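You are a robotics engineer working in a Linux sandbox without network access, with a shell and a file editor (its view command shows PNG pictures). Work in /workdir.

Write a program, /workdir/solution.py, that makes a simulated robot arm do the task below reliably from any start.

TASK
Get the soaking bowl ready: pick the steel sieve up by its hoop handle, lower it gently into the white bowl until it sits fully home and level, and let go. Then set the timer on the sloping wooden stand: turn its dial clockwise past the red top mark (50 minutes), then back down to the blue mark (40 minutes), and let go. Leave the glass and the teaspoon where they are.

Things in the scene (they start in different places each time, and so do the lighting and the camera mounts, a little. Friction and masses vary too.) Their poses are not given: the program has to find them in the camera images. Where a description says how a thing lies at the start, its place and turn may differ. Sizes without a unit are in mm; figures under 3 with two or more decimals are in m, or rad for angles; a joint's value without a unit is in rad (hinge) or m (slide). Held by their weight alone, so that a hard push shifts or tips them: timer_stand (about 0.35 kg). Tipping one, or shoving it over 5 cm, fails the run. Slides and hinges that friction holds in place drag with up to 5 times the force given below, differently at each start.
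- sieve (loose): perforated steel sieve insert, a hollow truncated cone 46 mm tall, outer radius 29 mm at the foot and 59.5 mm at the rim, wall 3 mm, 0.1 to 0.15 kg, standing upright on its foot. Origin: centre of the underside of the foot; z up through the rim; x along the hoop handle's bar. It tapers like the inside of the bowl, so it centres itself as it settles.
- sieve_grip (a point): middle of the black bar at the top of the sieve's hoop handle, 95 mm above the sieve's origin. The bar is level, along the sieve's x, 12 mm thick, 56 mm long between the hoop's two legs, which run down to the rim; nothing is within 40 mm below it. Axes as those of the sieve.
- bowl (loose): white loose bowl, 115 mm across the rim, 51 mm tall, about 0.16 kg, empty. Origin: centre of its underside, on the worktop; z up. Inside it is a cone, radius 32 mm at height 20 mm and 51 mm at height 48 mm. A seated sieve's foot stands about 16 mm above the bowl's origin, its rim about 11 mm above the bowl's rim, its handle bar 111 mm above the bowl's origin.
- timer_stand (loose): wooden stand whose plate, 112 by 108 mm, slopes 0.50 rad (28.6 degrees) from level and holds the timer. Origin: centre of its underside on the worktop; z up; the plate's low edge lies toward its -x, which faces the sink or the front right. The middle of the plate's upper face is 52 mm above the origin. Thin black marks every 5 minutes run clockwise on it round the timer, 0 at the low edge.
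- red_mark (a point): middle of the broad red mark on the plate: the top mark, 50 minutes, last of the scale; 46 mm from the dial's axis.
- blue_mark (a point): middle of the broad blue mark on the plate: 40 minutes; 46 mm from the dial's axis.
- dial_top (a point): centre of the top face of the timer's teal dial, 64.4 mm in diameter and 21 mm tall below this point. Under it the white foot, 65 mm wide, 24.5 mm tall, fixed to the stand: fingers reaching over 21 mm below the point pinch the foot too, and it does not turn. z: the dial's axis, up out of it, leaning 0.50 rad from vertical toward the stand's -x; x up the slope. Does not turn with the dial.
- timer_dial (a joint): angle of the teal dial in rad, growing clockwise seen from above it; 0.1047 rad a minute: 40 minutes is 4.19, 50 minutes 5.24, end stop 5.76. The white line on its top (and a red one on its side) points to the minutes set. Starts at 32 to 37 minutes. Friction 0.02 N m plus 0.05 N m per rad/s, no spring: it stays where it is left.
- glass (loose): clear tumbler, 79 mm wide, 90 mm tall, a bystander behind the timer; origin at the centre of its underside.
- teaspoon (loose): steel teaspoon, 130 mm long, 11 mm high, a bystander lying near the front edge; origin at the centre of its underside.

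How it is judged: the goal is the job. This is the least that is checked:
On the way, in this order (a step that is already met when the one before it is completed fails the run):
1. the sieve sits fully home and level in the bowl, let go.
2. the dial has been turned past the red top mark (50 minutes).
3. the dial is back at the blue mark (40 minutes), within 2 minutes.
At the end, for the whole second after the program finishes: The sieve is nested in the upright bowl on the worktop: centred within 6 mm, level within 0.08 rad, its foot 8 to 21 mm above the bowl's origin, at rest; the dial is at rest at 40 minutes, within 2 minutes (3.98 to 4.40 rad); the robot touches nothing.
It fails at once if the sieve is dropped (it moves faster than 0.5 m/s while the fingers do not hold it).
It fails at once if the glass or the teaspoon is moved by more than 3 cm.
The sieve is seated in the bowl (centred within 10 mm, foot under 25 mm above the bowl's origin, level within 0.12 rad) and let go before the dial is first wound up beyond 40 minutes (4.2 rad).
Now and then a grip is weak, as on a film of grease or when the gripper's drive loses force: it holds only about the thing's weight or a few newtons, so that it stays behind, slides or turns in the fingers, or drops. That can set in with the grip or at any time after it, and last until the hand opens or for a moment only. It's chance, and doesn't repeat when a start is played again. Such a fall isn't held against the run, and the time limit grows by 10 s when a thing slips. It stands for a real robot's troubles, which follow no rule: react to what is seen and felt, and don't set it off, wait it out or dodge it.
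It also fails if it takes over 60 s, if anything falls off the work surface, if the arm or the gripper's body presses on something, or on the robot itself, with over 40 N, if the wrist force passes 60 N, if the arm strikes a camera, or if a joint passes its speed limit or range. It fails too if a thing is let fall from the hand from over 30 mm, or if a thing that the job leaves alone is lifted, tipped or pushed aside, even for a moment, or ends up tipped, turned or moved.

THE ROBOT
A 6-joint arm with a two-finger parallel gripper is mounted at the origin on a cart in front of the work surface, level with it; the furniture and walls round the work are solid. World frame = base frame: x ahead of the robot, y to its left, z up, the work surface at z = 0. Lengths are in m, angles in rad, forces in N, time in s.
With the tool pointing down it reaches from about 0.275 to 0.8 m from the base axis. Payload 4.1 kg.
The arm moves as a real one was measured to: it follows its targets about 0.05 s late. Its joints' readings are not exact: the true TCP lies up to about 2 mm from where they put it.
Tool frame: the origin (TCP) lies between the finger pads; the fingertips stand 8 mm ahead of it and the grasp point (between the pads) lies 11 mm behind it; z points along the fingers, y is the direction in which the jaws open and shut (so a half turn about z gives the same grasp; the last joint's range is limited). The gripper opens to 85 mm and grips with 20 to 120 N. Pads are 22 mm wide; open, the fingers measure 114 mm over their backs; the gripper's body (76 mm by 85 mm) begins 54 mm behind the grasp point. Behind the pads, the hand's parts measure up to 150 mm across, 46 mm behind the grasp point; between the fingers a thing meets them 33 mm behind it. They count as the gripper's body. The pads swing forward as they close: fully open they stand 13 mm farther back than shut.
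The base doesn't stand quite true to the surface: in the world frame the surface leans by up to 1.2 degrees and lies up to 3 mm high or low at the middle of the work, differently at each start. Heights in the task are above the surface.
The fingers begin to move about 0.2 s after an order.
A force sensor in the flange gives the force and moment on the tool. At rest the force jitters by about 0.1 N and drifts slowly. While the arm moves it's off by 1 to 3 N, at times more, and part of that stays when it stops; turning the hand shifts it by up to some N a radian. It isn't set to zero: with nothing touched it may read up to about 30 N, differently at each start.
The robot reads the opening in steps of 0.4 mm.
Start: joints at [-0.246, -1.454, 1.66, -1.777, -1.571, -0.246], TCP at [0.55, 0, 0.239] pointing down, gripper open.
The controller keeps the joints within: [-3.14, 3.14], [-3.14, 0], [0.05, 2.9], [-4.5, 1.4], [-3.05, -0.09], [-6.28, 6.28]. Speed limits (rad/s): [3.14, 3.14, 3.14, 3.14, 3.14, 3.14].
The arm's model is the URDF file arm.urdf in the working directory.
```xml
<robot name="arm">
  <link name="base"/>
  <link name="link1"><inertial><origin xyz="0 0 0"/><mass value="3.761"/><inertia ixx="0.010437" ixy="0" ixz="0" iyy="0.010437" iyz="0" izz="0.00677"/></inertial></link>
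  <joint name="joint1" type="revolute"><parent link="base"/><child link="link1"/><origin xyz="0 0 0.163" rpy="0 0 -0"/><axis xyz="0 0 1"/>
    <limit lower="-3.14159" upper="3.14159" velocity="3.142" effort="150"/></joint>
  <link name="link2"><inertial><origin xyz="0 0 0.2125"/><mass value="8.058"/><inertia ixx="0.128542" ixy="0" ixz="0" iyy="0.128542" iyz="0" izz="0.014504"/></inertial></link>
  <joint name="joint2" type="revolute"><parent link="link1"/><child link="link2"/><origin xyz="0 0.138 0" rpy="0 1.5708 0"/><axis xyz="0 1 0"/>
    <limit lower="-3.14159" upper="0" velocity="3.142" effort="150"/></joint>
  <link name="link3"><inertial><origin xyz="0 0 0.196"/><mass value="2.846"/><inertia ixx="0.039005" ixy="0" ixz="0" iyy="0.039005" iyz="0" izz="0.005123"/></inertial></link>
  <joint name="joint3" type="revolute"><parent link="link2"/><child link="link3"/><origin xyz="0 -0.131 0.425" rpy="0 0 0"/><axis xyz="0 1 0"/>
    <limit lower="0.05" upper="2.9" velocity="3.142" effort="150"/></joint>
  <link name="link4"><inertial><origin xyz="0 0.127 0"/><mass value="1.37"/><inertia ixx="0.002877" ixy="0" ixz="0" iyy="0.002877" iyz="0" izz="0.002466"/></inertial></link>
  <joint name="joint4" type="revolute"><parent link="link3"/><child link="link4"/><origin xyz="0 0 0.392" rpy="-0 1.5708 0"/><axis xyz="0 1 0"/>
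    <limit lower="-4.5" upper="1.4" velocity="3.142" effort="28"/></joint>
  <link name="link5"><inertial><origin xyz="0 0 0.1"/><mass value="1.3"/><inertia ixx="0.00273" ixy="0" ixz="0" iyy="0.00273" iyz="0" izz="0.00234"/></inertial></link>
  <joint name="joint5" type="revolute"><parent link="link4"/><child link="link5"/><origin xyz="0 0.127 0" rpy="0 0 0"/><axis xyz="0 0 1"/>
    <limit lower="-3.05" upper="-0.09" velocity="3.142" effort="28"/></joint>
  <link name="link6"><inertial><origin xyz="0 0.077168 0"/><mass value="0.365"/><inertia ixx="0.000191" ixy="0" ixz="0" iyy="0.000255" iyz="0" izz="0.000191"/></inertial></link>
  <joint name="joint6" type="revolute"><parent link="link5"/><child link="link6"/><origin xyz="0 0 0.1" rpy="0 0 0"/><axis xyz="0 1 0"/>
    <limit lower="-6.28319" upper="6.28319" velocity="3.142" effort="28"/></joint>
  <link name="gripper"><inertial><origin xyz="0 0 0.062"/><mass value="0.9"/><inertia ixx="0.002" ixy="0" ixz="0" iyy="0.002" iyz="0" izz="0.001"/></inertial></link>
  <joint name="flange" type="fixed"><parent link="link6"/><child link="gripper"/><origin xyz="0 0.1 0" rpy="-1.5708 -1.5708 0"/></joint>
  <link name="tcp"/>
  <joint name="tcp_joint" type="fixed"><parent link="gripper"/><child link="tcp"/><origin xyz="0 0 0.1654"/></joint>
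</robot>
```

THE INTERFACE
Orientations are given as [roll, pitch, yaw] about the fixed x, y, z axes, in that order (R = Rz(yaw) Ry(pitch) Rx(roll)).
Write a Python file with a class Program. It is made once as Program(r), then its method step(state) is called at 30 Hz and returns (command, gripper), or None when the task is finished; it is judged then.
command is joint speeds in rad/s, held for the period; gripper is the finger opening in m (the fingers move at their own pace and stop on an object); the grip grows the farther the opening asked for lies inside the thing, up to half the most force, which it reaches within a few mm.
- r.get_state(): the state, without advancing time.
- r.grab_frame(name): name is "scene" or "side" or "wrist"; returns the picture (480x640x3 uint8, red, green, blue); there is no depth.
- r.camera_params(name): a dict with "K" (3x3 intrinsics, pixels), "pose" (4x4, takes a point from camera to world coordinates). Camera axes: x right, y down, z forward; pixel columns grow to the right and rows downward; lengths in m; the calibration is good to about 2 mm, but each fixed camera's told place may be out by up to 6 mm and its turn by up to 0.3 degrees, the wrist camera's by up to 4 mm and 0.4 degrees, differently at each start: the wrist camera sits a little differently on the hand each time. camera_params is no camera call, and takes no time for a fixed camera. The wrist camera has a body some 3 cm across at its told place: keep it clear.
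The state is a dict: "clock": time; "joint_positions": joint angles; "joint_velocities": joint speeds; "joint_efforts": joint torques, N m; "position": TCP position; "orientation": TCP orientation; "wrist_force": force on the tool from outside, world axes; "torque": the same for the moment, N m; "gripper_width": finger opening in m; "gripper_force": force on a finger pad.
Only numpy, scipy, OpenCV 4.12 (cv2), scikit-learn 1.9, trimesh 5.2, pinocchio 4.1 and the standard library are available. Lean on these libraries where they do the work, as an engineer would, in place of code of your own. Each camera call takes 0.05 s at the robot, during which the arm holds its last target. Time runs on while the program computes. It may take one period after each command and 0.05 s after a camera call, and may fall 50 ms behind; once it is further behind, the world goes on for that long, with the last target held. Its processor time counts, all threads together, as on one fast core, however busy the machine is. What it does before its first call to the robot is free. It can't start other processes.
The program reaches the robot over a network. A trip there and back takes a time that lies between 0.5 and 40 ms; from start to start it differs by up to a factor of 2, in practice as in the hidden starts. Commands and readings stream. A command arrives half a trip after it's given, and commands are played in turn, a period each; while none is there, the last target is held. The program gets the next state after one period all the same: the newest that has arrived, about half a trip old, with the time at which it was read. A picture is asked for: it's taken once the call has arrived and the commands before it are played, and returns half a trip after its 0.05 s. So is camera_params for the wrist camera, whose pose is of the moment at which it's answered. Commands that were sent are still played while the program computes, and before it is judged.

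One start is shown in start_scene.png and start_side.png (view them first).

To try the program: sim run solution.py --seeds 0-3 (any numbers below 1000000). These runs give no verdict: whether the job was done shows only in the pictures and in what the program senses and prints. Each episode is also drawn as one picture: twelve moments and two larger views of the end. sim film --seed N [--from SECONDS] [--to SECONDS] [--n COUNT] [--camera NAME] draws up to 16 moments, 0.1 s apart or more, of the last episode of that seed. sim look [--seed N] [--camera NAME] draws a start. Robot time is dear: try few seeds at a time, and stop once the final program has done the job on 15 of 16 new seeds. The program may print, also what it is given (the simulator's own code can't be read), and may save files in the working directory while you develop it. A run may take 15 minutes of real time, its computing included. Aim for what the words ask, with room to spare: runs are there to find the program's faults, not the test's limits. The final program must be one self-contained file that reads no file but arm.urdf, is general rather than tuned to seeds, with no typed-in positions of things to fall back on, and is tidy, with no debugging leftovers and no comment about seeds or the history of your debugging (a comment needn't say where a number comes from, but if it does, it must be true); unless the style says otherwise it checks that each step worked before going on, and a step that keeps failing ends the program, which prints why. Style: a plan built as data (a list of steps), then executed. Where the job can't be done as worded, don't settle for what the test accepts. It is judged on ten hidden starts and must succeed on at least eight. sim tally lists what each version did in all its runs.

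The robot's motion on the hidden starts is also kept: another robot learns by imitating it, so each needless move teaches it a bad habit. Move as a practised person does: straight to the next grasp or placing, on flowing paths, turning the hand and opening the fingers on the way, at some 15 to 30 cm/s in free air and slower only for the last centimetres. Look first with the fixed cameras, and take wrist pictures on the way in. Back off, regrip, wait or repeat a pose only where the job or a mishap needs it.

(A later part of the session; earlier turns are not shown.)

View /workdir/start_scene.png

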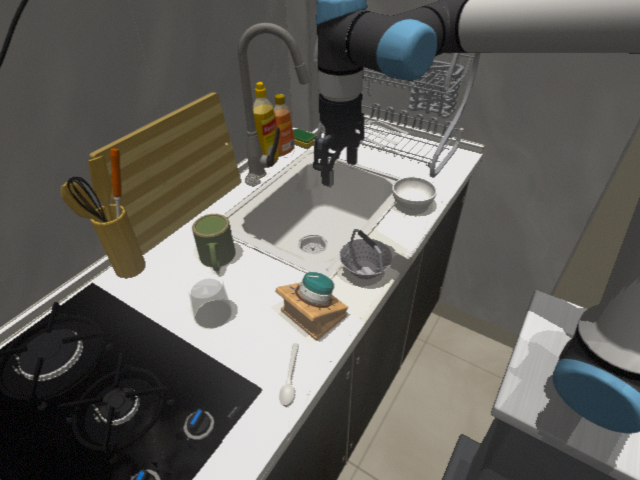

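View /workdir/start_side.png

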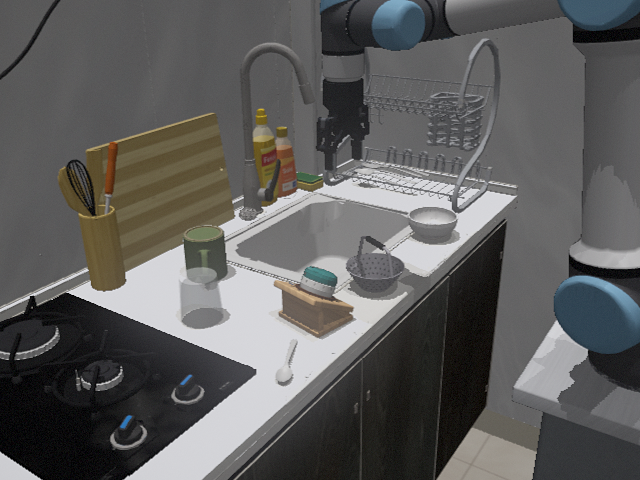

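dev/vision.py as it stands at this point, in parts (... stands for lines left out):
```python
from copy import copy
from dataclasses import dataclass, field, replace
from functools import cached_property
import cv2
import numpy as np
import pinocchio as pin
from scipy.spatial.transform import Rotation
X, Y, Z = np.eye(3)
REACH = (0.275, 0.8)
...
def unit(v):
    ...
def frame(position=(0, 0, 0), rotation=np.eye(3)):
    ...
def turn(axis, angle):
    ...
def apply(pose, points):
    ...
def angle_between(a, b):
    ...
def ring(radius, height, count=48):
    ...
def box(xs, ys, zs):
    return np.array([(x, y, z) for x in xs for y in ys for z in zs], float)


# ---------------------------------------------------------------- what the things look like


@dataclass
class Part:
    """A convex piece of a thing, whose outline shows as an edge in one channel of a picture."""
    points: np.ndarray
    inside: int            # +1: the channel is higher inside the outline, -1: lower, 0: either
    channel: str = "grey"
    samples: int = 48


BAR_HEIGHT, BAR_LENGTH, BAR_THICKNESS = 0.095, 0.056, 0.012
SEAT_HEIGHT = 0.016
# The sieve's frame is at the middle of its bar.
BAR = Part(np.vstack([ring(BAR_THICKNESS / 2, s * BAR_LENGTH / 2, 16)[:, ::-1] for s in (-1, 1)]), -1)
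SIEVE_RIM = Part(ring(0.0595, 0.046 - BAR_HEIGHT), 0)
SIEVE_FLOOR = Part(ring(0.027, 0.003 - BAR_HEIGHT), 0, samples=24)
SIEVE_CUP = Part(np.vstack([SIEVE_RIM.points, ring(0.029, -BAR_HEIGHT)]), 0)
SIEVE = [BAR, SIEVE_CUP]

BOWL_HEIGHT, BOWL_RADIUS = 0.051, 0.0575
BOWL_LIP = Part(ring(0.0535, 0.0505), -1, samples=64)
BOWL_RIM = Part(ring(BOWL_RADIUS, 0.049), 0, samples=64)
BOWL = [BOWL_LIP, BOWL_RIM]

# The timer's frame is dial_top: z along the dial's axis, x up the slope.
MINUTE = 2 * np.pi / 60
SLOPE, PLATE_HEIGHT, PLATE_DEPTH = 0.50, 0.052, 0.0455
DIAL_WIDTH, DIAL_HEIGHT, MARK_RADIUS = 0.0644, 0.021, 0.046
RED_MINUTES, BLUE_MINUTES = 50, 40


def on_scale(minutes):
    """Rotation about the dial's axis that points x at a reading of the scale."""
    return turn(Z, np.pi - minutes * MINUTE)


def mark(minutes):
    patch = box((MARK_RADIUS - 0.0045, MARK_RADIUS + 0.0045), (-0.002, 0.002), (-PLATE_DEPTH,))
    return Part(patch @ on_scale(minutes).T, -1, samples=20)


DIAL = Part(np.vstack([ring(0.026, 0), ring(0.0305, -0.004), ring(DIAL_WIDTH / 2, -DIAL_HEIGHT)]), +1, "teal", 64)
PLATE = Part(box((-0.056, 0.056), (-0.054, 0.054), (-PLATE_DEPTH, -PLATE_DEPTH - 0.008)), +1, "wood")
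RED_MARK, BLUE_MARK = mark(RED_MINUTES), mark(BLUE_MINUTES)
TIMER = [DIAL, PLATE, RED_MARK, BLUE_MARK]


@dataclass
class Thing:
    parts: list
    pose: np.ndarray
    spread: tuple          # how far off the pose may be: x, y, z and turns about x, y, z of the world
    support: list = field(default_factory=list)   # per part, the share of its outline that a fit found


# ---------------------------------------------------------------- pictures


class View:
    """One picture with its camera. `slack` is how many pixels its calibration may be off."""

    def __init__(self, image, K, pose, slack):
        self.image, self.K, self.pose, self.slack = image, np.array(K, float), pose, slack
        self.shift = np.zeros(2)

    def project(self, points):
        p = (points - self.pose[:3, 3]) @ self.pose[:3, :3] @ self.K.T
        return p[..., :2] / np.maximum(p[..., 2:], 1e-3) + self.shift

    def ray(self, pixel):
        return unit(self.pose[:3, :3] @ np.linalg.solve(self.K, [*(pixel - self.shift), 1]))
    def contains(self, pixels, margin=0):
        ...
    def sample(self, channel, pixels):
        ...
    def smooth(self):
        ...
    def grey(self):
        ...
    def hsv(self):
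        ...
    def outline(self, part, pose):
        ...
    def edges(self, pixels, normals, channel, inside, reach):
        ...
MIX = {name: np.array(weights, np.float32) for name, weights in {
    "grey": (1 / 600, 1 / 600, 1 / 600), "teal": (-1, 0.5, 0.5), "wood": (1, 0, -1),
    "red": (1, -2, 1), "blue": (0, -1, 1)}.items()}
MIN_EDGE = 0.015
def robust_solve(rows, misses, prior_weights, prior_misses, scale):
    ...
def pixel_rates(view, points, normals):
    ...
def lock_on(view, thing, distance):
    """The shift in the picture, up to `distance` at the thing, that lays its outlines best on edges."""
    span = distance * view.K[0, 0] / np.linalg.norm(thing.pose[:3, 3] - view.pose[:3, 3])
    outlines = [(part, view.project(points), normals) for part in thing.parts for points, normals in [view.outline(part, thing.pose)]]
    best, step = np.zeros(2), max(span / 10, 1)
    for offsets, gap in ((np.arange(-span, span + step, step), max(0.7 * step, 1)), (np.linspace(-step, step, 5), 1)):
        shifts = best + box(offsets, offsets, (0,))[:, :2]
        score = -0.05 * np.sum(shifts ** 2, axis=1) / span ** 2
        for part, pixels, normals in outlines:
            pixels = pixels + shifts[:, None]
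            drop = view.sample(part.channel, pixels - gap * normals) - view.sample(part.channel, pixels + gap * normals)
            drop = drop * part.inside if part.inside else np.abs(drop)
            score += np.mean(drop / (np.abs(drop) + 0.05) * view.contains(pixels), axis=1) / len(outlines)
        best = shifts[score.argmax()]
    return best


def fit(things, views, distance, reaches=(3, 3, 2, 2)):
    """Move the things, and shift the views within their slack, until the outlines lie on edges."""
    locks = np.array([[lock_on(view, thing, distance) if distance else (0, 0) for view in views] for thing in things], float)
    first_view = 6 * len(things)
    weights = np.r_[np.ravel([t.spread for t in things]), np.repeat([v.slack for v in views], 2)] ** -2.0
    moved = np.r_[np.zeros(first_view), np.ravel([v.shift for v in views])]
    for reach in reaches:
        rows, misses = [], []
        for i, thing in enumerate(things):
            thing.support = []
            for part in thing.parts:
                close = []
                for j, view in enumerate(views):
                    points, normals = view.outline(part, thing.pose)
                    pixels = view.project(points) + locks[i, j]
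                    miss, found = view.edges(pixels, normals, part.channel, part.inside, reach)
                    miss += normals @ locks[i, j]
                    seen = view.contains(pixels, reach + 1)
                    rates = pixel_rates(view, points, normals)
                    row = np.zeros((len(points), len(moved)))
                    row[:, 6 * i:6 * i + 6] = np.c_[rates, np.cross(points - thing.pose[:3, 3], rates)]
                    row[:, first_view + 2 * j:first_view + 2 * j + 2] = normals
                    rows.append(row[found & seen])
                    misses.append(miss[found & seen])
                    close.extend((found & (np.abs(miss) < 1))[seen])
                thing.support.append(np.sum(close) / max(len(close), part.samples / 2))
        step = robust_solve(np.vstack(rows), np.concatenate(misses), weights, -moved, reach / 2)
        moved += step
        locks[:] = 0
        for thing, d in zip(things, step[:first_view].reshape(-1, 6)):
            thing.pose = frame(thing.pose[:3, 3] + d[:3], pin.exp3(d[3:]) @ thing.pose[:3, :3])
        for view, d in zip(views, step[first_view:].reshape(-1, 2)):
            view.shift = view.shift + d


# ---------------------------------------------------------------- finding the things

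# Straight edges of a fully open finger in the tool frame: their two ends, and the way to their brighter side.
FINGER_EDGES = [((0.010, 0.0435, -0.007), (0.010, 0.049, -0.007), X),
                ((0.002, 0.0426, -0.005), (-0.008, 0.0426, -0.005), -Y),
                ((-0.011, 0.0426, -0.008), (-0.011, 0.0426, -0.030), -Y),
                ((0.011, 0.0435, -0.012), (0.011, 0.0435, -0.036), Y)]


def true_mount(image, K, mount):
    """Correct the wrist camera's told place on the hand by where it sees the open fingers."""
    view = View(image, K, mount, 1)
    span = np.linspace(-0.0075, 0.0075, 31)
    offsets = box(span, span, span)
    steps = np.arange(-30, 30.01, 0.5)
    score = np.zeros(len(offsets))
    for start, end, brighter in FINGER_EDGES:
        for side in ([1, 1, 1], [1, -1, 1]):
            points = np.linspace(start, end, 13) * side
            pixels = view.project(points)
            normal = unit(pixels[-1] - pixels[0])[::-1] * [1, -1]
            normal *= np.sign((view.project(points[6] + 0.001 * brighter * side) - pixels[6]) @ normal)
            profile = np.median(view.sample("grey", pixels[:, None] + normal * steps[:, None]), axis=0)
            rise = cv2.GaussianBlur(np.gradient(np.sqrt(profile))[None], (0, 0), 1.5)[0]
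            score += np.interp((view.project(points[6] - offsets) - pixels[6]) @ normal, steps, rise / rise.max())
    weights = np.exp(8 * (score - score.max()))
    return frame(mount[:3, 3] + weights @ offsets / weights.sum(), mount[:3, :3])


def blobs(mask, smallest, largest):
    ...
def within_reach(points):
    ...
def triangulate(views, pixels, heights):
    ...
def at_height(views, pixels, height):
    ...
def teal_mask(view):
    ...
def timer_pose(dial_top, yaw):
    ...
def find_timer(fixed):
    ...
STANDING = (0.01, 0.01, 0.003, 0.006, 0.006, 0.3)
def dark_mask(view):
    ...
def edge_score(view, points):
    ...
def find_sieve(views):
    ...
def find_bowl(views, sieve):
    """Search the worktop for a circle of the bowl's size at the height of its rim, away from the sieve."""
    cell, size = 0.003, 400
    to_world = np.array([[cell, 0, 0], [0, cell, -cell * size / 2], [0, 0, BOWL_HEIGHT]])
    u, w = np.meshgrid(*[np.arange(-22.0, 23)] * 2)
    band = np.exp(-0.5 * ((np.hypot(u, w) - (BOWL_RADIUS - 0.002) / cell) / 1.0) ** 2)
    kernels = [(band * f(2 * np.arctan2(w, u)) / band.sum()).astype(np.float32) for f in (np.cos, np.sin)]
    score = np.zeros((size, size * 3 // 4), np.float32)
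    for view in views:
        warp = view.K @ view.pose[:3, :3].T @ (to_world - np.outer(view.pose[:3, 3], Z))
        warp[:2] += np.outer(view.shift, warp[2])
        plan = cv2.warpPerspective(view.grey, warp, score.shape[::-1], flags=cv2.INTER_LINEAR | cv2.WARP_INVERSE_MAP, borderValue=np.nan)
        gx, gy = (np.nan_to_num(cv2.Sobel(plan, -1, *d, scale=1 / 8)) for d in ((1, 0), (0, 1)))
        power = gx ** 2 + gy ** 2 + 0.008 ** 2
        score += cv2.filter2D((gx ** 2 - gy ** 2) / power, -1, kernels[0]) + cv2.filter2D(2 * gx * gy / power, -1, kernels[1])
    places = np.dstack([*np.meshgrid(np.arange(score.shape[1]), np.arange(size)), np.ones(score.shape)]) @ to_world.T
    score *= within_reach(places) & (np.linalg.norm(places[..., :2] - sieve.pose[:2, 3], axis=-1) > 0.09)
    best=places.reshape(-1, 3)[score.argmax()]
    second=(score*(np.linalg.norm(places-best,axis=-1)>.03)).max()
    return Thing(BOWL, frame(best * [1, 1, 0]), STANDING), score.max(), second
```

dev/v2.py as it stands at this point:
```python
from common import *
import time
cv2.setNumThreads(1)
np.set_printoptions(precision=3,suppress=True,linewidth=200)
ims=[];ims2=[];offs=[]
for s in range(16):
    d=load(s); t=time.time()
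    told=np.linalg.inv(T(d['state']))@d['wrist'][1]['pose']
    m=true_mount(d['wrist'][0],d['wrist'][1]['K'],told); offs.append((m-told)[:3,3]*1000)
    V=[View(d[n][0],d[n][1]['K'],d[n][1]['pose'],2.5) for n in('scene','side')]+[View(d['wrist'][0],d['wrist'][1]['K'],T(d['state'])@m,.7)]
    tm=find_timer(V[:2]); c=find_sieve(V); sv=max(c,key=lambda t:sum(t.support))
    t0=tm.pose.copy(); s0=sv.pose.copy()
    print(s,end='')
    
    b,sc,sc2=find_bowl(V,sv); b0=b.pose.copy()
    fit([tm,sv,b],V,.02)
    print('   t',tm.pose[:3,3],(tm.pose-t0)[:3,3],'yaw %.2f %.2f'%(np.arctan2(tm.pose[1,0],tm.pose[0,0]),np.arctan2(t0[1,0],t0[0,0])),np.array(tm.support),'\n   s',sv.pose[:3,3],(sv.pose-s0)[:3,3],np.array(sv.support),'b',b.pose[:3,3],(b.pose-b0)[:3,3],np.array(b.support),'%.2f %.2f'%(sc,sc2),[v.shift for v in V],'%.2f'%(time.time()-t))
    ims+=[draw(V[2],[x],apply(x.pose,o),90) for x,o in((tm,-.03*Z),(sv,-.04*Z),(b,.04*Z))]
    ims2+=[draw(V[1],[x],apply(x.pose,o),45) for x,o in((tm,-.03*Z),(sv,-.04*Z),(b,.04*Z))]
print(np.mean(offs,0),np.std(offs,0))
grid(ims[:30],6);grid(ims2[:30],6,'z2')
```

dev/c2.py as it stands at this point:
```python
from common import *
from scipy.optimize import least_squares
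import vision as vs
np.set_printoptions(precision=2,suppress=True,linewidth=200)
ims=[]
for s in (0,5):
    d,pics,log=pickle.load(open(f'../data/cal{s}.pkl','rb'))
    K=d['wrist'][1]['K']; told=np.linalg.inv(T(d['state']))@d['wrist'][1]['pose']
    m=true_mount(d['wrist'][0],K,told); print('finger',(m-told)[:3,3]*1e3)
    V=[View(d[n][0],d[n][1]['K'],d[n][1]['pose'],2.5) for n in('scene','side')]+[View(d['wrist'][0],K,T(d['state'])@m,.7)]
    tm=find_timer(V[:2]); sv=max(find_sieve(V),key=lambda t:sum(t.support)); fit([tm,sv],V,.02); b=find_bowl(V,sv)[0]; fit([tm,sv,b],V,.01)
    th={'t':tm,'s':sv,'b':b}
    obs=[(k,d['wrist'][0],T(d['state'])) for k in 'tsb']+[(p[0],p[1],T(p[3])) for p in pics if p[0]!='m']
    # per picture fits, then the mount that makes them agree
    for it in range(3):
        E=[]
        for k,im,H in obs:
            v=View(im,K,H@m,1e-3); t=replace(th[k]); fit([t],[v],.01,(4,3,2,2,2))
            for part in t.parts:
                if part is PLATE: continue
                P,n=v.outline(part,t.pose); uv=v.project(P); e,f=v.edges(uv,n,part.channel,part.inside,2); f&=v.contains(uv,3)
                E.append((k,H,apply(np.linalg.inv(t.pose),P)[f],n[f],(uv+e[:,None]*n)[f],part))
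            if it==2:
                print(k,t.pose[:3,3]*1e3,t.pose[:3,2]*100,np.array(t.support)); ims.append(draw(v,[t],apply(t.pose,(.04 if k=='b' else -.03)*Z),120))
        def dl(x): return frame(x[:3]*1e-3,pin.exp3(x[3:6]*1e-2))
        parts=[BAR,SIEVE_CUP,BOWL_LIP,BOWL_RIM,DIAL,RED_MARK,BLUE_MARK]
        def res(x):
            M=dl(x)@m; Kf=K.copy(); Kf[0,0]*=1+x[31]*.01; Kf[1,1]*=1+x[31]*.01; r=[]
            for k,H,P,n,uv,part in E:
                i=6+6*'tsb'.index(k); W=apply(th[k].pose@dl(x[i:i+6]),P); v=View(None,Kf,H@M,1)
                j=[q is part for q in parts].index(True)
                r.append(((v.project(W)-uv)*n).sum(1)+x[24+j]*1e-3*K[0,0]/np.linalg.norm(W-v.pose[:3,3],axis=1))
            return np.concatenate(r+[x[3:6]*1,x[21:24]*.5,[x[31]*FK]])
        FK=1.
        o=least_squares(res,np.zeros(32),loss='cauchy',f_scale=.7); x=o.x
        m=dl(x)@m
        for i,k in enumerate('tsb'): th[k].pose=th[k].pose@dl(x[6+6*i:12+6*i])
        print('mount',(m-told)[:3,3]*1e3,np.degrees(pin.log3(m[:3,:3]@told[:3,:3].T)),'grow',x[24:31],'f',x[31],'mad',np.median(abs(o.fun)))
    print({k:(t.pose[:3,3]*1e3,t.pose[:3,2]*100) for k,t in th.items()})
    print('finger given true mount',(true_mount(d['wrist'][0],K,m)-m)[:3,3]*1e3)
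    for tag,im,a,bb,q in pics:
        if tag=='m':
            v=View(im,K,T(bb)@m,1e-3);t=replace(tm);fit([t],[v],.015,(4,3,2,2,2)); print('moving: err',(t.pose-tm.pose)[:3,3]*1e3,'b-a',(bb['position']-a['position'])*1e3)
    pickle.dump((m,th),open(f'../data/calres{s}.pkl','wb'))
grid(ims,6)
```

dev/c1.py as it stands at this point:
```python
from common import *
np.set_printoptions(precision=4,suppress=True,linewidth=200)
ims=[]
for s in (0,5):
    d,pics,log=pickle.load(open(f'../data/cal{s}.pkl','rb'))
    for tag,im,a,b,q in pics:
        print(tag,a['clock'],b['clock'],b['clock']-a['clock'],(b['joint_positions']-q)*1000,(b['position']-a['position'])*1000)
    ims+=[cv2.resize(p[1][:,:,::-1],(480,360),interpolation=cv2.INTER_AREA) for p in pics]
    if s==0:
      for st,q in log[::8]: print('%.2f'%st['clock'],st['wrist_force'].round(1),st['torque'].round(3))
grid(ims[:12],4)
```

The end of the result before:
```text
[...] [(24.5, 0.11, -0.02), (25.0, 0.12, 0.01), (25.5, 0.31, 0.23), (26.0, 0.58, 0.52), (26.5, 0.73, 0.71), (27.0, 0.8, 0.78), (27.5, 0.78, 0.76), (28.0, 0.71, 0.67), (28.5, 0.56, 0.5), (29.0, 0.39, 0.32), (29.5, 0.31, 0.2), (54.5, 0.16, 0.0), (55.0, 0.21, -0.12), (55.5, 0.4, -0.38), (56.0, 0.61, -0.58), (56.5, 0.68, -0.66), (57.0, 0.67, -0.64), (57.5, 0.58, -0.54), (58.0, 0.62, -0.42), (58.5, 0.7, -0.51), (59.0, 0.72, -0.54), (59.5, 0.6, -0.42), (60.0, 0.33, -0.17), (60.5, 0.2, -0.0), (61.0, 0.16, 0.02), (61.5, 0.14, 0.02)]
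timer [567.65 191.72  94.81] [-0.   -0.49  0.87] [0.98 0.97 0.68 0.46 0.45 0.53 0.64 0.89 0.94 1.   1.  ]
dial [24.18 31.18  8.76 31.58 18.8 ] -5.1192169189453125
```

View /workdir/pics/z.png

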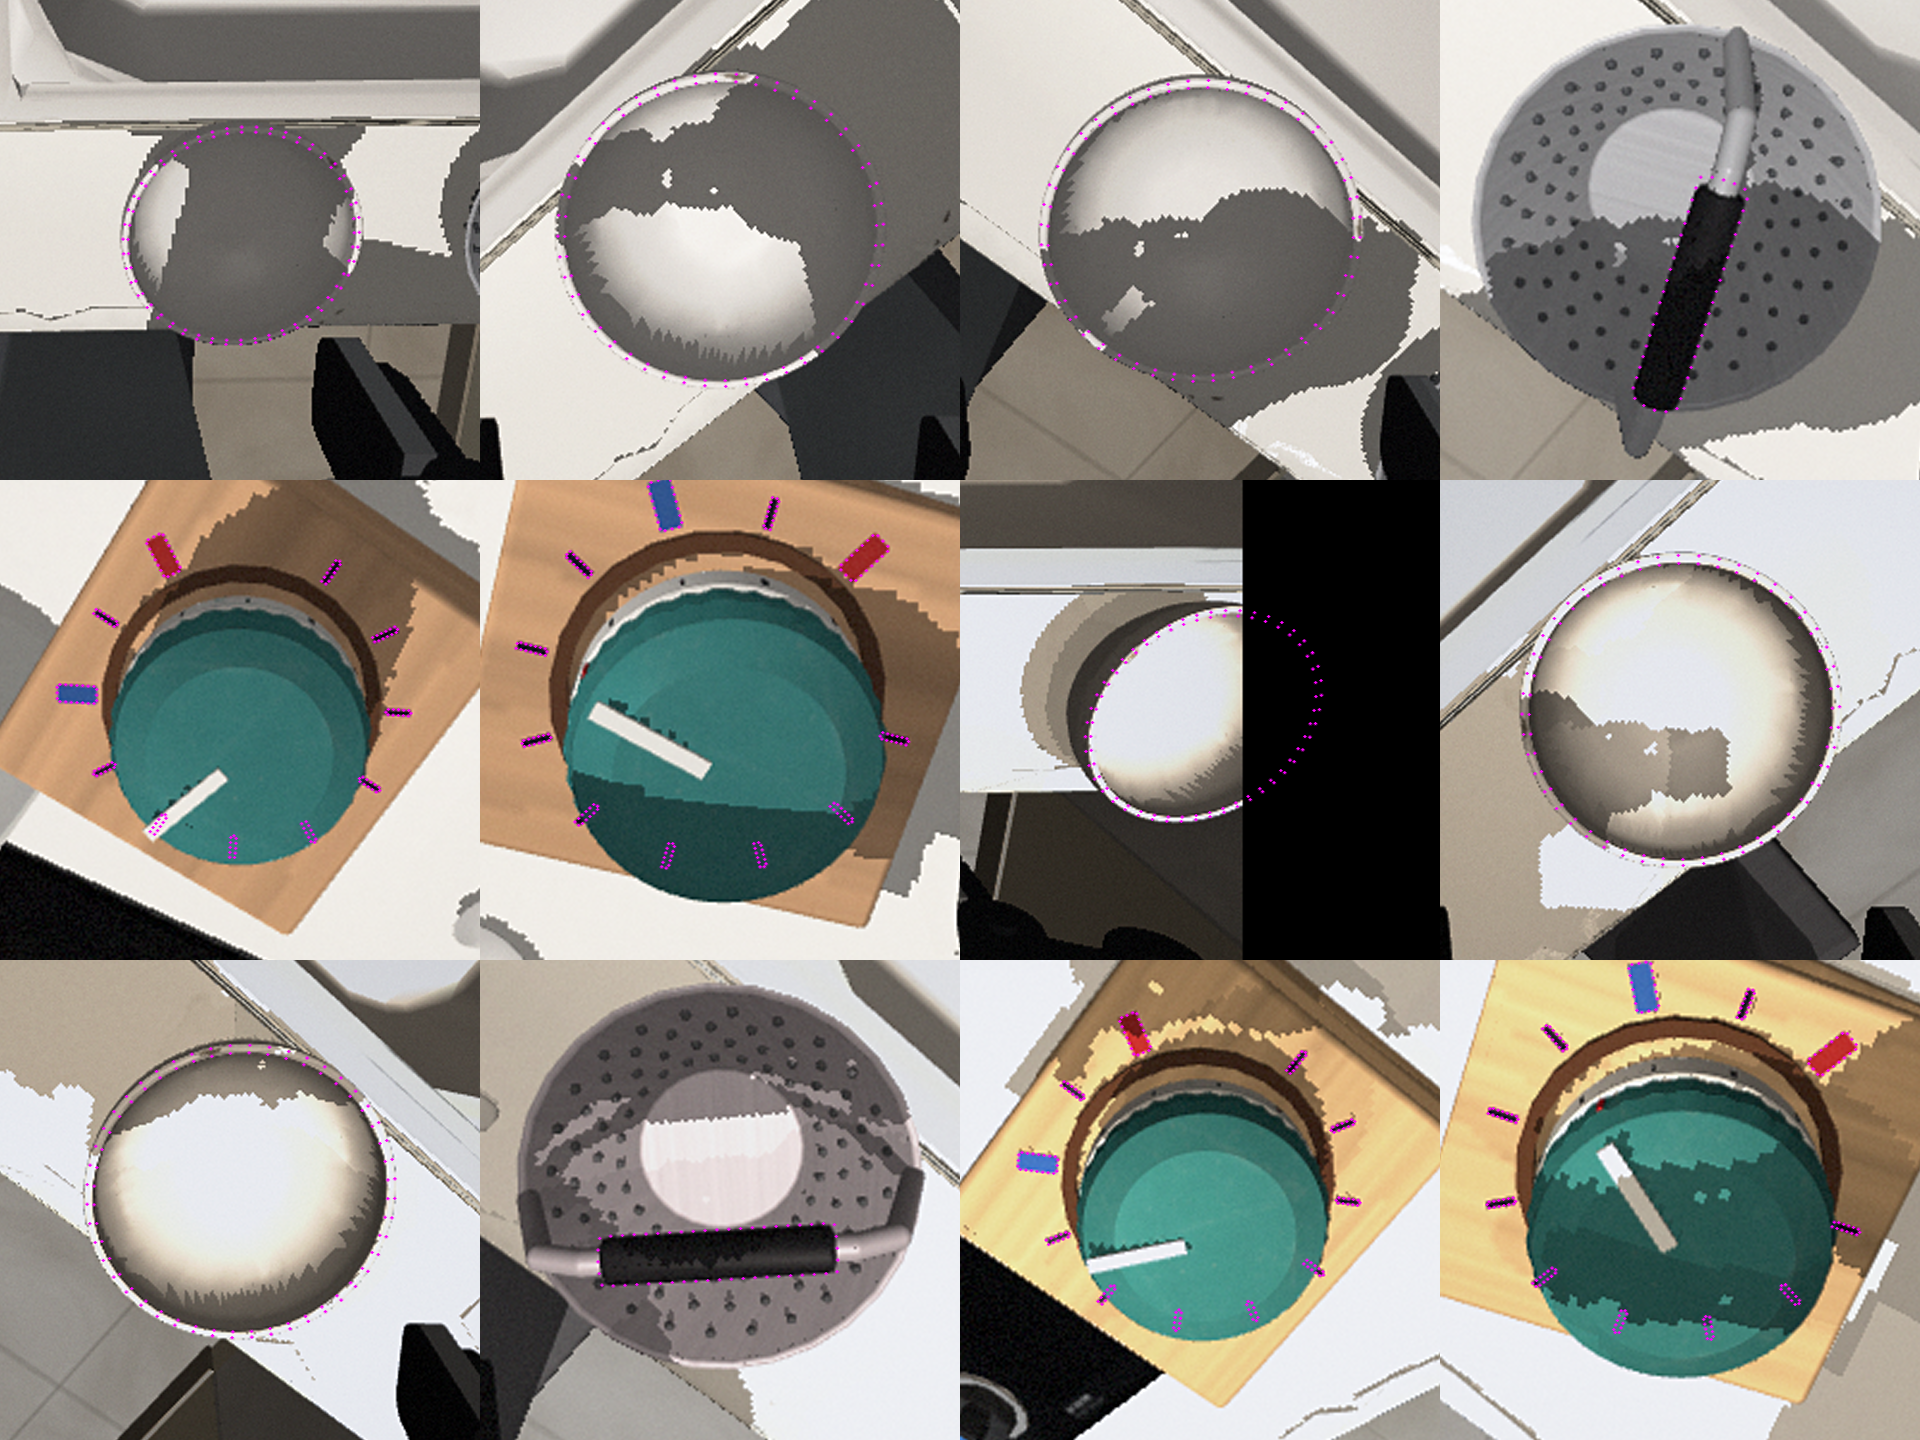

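```bash
cd /workdir/dev; python - <<'E'
s=open('vision.py').read()
a=s.index('BAR_HEIGHT, BAR_LENGTH'); b=s.index('@dataclass\nclass Thing')
s=s[:a]+'''# The sieve's frame is at the middle of its bar.
BAR_HEIGHT, BAR_LENGTH, BAR_THICKNESS = 0.095, 0.056, 0.012
BAR = Part(np.vstack([ring(BAR_THICKNESS / 2, s * BAR_LENGTH / 2, 16)[:, ::-1] for s in (-1, 1)]), -1)
SIEVE_LIP = Part(ring(0.0564, 0.046 - BAR_HEIGHT), -1)
SIEVE_FLOOR = Part(ring(0.027, 0.003 - BAR_HEIGHT), +1, samples=24, close_up=True)
SIEVE_CUP = Part(np.vstack([ring(0.059, 0.046 - BAR_HEIGHT), ring(0.029, -BAR_HEIGHT)]), 0)
SIEVE = [BAR, SIEVE_CUP, SIEVE_LIP, SIEVE_FLOOR]

# The bowl's lip is a bright band between two circles.
BOWL_HEIGHT, SEAT_HEIGHT, LIP_RADII = 0.051, 0.016, (0.0541, 0.0566)
BOWL = [Part(ring(LIP_RADII[0], BOWL_HEIGHT), -1, samples=64), Part(ring(LIP_RADII[1], BOWL_HEIGHT), +1, samples=64)]

# The timer's frame is at the middle of the dial's top: z along its axis, x up the slope.
MINUTE = 2 * np.pi / 60
SLOPE, PLATE_HEIGHT, PLATE_DEPTH = 0.50, 0.052, 0.0455
DIAL_WIDTH, MARK_RADIUS = 0.0644, 0.046
RED_MINUTES, BLUE_MINUTES = 50, 40


def on_scale(minutes):
    """Rotation about the dial's axis that points x at a reading of the scale."""
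    return turn(Z, np.pi - minutes * MINUTE)


def mark(minutes):
    outer, half_width = (0.0515, 0.0025) if minutes in (RED_MINUTES, BLUE_MINUTES) else (0.0475, 0.0008)
    patch = box((0.0405, outer), (-half_width, half_width), (-PLATE_DEPTH,))
    return Part(patch @ on_scale(minutes).T, -1, samples=16, close_up=True)


DIAL = Part(np.vstack([ring(0.0247, 0), ring(0.0314, -0.0093), ring(0.0316, -0.0195)]), +1, "teal", 64)
PLATE = Part(box((-0.056, 0.056), (-0.054, 0.054), (-PLATE_DEPTH, -PLATE_DEPTH - 0.008)), +1, "wood")
TIMER = [DIAL, PLATE] + [mark(minutes) for minutes in (30, 35, BLUE_MINUTES, 45, RED_MINUTES)]


'''+s[b:]
s=s.replace('''    samples: int = 48
''','''    samples: int = 48
    close_up: bool = False  # shows in wrist pictures only
''')
s=s.replace('''    def __init__(self, image, K, pose, slack):
        self.image, self.K, self.pose, self.slack = image, np.array(K, float), pose, slack
''','''    def __init__(self, image, K, pose, slack, close_up=True):
        self.image, self.K, self.pose, self.slack, self.close_up = image, np.array(K, float), pose, slack, close_up
''')
s=s.replace('''    def project(self, points):''','''    def shows(self, part):
        return self.close_up or not part.close_up

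    def project(self, points):''')
s=s.replace("for part in thing.parts for points, normals in [view.outline(part, thing.pose)]]","for part in thing.parts if view.shows(part)\n                for points, normals in [view.outline(part, thing.pose)]]")
s=s.replace('''                for j, view in enumerate(views):
''','''                for j, view in enumerate(views):
                    if not view.shows(part):
                        continue
''')
s=s.replace('''np.mean(drop / (np.abs(drop) + 0.05) * view.contains(pixels), axis=1) / len(outlines)''','''np.sum(drop / (np.abs(drop) + 0.05) * view.contains(pixels), axis=1) / total''')
s=s.replace('''    best, step = np.zeros(2)''','''    total = sum(len(pixels) for _, pixels, _ in outlines)
    best, step = np.zeros(2)''')
a=s.index('FINGER_EDGES = ');b=s.index('def true_mount')
s=s[:a]+'''FINGER_EDGES = [((0.0094, 0.0442, -0.007), (0.0094, 0.0495, -0.007), X),
                ((0.002, 0.0433, -0.005), (-0.008, 0.0433, -0.005), -Y),
                ((-0.0116, 0.0433, -0.008), (-0.0116, 0.0433, -0.030), -Y),
                ((0.0104, 0.0442, -0.012), (0.0104, 0.0442, -0.036), Y)]


'''+s[b:]
s=s.replace("(BOWL_RADIUS - 0.002)","np.mean(LIP_RADII)")
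open('vision.py','w').write(s)
s=open('v2.py').read()
s=s.replace("['pose'],2.5)","['pose'],2.5,False)").replace("    b,sc,sc2","    fit([tm,sv],V,.025)\n    b,sc,sc2").replace("fit([tm,sv,b],V,.02)","fit([tm,sv,b],V,.01)").replace("precision=3","precision=4").replace("np.array(tm.support)","np.round(tm.support,2)").replace("np.array(sv.support)","np.round(sv.support,2)").replace("np.array(b.support)","np.round(b.support,2)").replace("[v.shift for v in V]","np.round([v.shift for v in V],1).ravel()")
open('v2.py','w').write(s)
E
python v2.py
```

View /workdir/pics/z.png

```text
0   t [0.6257 0.1331 0.0954] [ 0.0036 -0.0058  0.0035] yaw 1.42 1.36 [0.7  0.56 1.   1.   1.   1.   1.  ] 
   s [ 0.5013 -0.2385  0.0941] [ 0.0077 -0.0074 -0.0001] [0.91 0.74 0.51 0.79] b [ 0.4968 -0.0683  0.0014] [-0.0042  0.0007  0.0014] [0.78 0.4 ] 1.64 0.70 [ 2.3  0.6 -0.4  4.5  0.1  0. ] 0.30
1   t [0.6094 0.1895 0.0907] [ 0.0009 -0.0087 -0.0012] yaw 0.87 0.88 [0.7  0.44 0.62 1.   1.   1.   0.94] 
   s [ 0.4964 -0.0146  0.0975] [-0.0018  0.001   0.0028] [0.92 0.89 0.63 0.62] b [ 0.4947 -0.2772  0.0006] [ 0.0027 -0.0012  0.0006] [0.6  0.57] 2.01 0.98 [-1.9  1.6  0.8  0.2  0.3  0.2] 0.35
2   t [0.632  0.1403 0.0927] [ 0.0019 -0.0178  0.0008] yaw 1.12 1.12 [0.56 0.35 1.   1.   1.   1.   1.  ] 
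   s [ 0.4964 -0.2541  0.0921] [ 0.0025 -0.0228 -0.0022] [0.88 0.86 0.59 0.71] b [ 0.4906 -0.0674 -0.0017] [ 0.0016 -0.0044 -0.0017] [0.65 0.74] 1.92 1.00 [-1.4  4.5 -4.9  3.6  0.3 -0. ] 0.42
3   t [0.5883 0.1455 0.0895] [-0.0017 -0.0064 -0.0024] yaw 1.36 1.44 [0.68 0.38 1.   1.   1.   1.   1.  ] 
   s [ 0.4862 -0.0725  0.0909] [-0.0001 -0.0044 -0.0044] [0.89 0.92 0.45 0.38] b [ 0.4884 -0.2758 -0.0064] [ 0.0054 -0.0118 -0.0064] [0.66 0.64] 1.82 1.08 [-1.6 -0.2 -0.2 -2.   0.1 -0.5] 0.41
4   t [0.5982 0.1835 0.0936] [-0.0007 -0.0053  0.0016] yaw 1.52 1.52 [0.77 0.55 1.   1.   1.   1.   1.  ] 
   s [ 0.4983 -0.2819  0.0993] [-0.003   0.005   0.0047] [0.91 0.91 0.51 0.5 ] b [ 0.5019 -0.0494  0.0041] [ 0.0009 -0.0014  0.0041] [0.68 0.57] 2.12 1.05 [-0.1 -0.2 -1.2  2.6  0.3  0.3] 0.36
5   t [0.5666 0.192  0.0934] [-0.004  -0.0038  0.0015] yaw 1.57 1.60 [0.64 0.42 1.   1.   1.   1.   1.  ] 
   s [ 0.4989 -0.028   0.0937] [-0.005   0.0019 -0.0002] [0.95 0.87 0.64 0.83] b [ 0.4832 -0.2697 -0.0014] [ 0.0002 -0.0027 -0.0014] [0.44 0.35] 1.86 1.28 [-2.6 -1.3 -0.6  0.6 -0.  -0. ] 0.51
6   t [0.5571 0.1421 0.0945] [-0.0086 -0.0021  0.0026] yaw 1.21 1.28 [0.65 0.52 1.   1.   1.   1.   1.  ] 
   s [ 0.5025 -0.2628  0.0966] [-0.007   0.006   0.0016] [0.9  0.85 0.49 0.71] b [ 0.495  -0.0635  0.0034] [ 0.     -0.0005  0.0034] [0.72 0.6 ] 2.18 1.18 [-2.7 -0.8 -0.7 -0.5  0.3  0.2] 0.33
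7   t [0.5927 0.1375 0.0947] [-0.0016 -0.0074  0.0028] yaw 1.34 1.44 [0.68 0.45 1.   1.   1.   1.   1.  ] 
   s [ 0.4955 -0.0202  0.096 ] [ 0.0018 -0.0069  0.0005] [0.96 0.85 0.42 0.54] b [ 0.4918 -0.2423 -0.0036] [ 0.0058 -0.0113 -0.0036] [0.62 0.6 ] 2.05 1.00 [ 0.6  2.8 -2.3  0.9  0.2 -0.1] 0.30
8   t [0.5968 0.1972 0.0907] [-0.0046 -0.0021 -0.0012] yaw 0.80 0.96 [0.79 0.41 0.25 1.   1.   1.   0.94] 
   s [ 0.5007 -0.2815  0.0958] [-0.0046  0.0098  0.0003] [0.96 0.84 0.56 0.46] b [ 0.4917 -0.0127  0.0005] [ 0.0027 -0.0037  0.0005] [0.83 0.42] 1.90 1.05 [-2.4 -1.5  1.5 -2.6  0.2 -0. ] 0.24
9   t [0.6098 0.156  0.0892] [ 0.0069 -0.0189 -0.0027] yaw 1.02 0.96 [0.72 0.42 1.   1.   1.   1.   1.  ] 
   s [ 0.5026 -0.0672  0.0974] [ 0.0021 -0.0072  0.0041] [0.93 0.77 0.62 0.79] b [ 0.5    -0.2382  0.0025] [ 0.002  -0.0012  0.0025] [0.58 0.58] 2.24 1.25 [ 0.4  2.5 -3.8  6.2  0.4  0.1] 0.25
10   t [0.5739 0.2253 0.0938] [-0.0048 -0.0046  0.0019] yaw 1.06 0.96 [0.63 0.36 0.   0.   1.   1.   0.94] 
   s [ 0.4968 -0.3019  0.0936] [ 0.0008 -0.0083 -0.0014] [0.98 0.85 0.56 0.79] b [ 0.5023 -0.0736  0.0014] [ 0.0013 -0.0016  0.0014] [0.65 0.65] 2.16 1.14 [-0.6  0.5 -2.5  2.4  0.3  0.3] 0.23
11   t [0.598  0.2468 0.0871] [-0.0001 -0.0133 -0.0048] yaw 1.63 1.68 [0.72 0.33 0.   0.   0.   0.   1.  ] 
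   s [ 0.4873 -0.2395  0.0924] [-0.0068 -0.0039 -0.0025] [0.94 0.77 0.42 0.54] b [ 0.4877 -0.0515 -0.0034] [ 0.0047 -0.0065 -0.0034] [0.73 0.63] 1.82 0.66 [ 0.3  1.1 -5.9 -1.6  0.4  0. ] 0.34
12   t [0.4969 0.2497 0.0888] [-0.0008 -0.009  -0.0032] yaw 1.28 1.28 [0.65 0.28 0.   0.   0.   1.   0.88] 
   s [ 0.4892 -0.0143  0.0954] [-0.0022 -0.0023  0.    ] [0.89 0.83 0.62 1.  ] b [ 0.4914 -0.2919  0.0011] [-0.0006  0.0021  0.0011] [0.58 0.59] 1.98 1.23 [-0.1 -0.3 -2.9  0.1  0.3  0. ] 0.51
13   t [0.5625 0.2218 0.0932] [ 0.0009 -0.0062  0.0013] yaw 0.85 0.80 [0.58 0.37 0.   0.38 0.94 1.   0.94] 
   s [ 0.5016 -0.0233  0.097 ] [0.0017 0.0004 0.002 ] [0.93 0.88 0.42 0.62] b [ 0.4893 -0.2367  0.0009] [ 0.0033 -0.0057  0.0009] [0.64 0.65] 2.26 1.07 [ 0.8  1.   0.6  1.4  0.2 -0. ] 0.52
14   t [0.6126 0.1639 0.0907] [ 0.0014 -0.012  -0.0013] yaw 1.37 1.44 [0.84 0.49 1.   1.   0.94 1.   0.94] 
   s [ 0.4994 -0.0604  0.095 ] [-0.0021 -0.0064  0.0001] [0.95 0.88 0.47 0.83] b [ 0.4981 -0.2661  0.0002] [ 0.0031 -0.0021  0.0002] [0.66 0.62] 2.08 0.99 [-1.4  1.6 -2.6  0.6  0.3 -0. ] 0.44
15   t [0.64   0.1504 0.0921] [ 0.0055 -0.0083  0.0002] yaw 1.60 1.76 [0.77 0.34 1.   1.   0.94 1.   1.  ] 
   s [ 0.4953 -0.3002  0.0886] [ 0.008  -0.0144 -0.0049] [0.9  0.83 0.63 0.79] b [ 0.4956 -0.0251 -0.0022] [ 0.0006 -0.0041 -0.0022] [0.72 0.66] 2.13 1.09 [ 0.8  2.2  0.1  2.8  0.2 -0. ] 0.69
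[-0.7954  1.666   0.4093] [1.6596 1.6416 1.5599]
```

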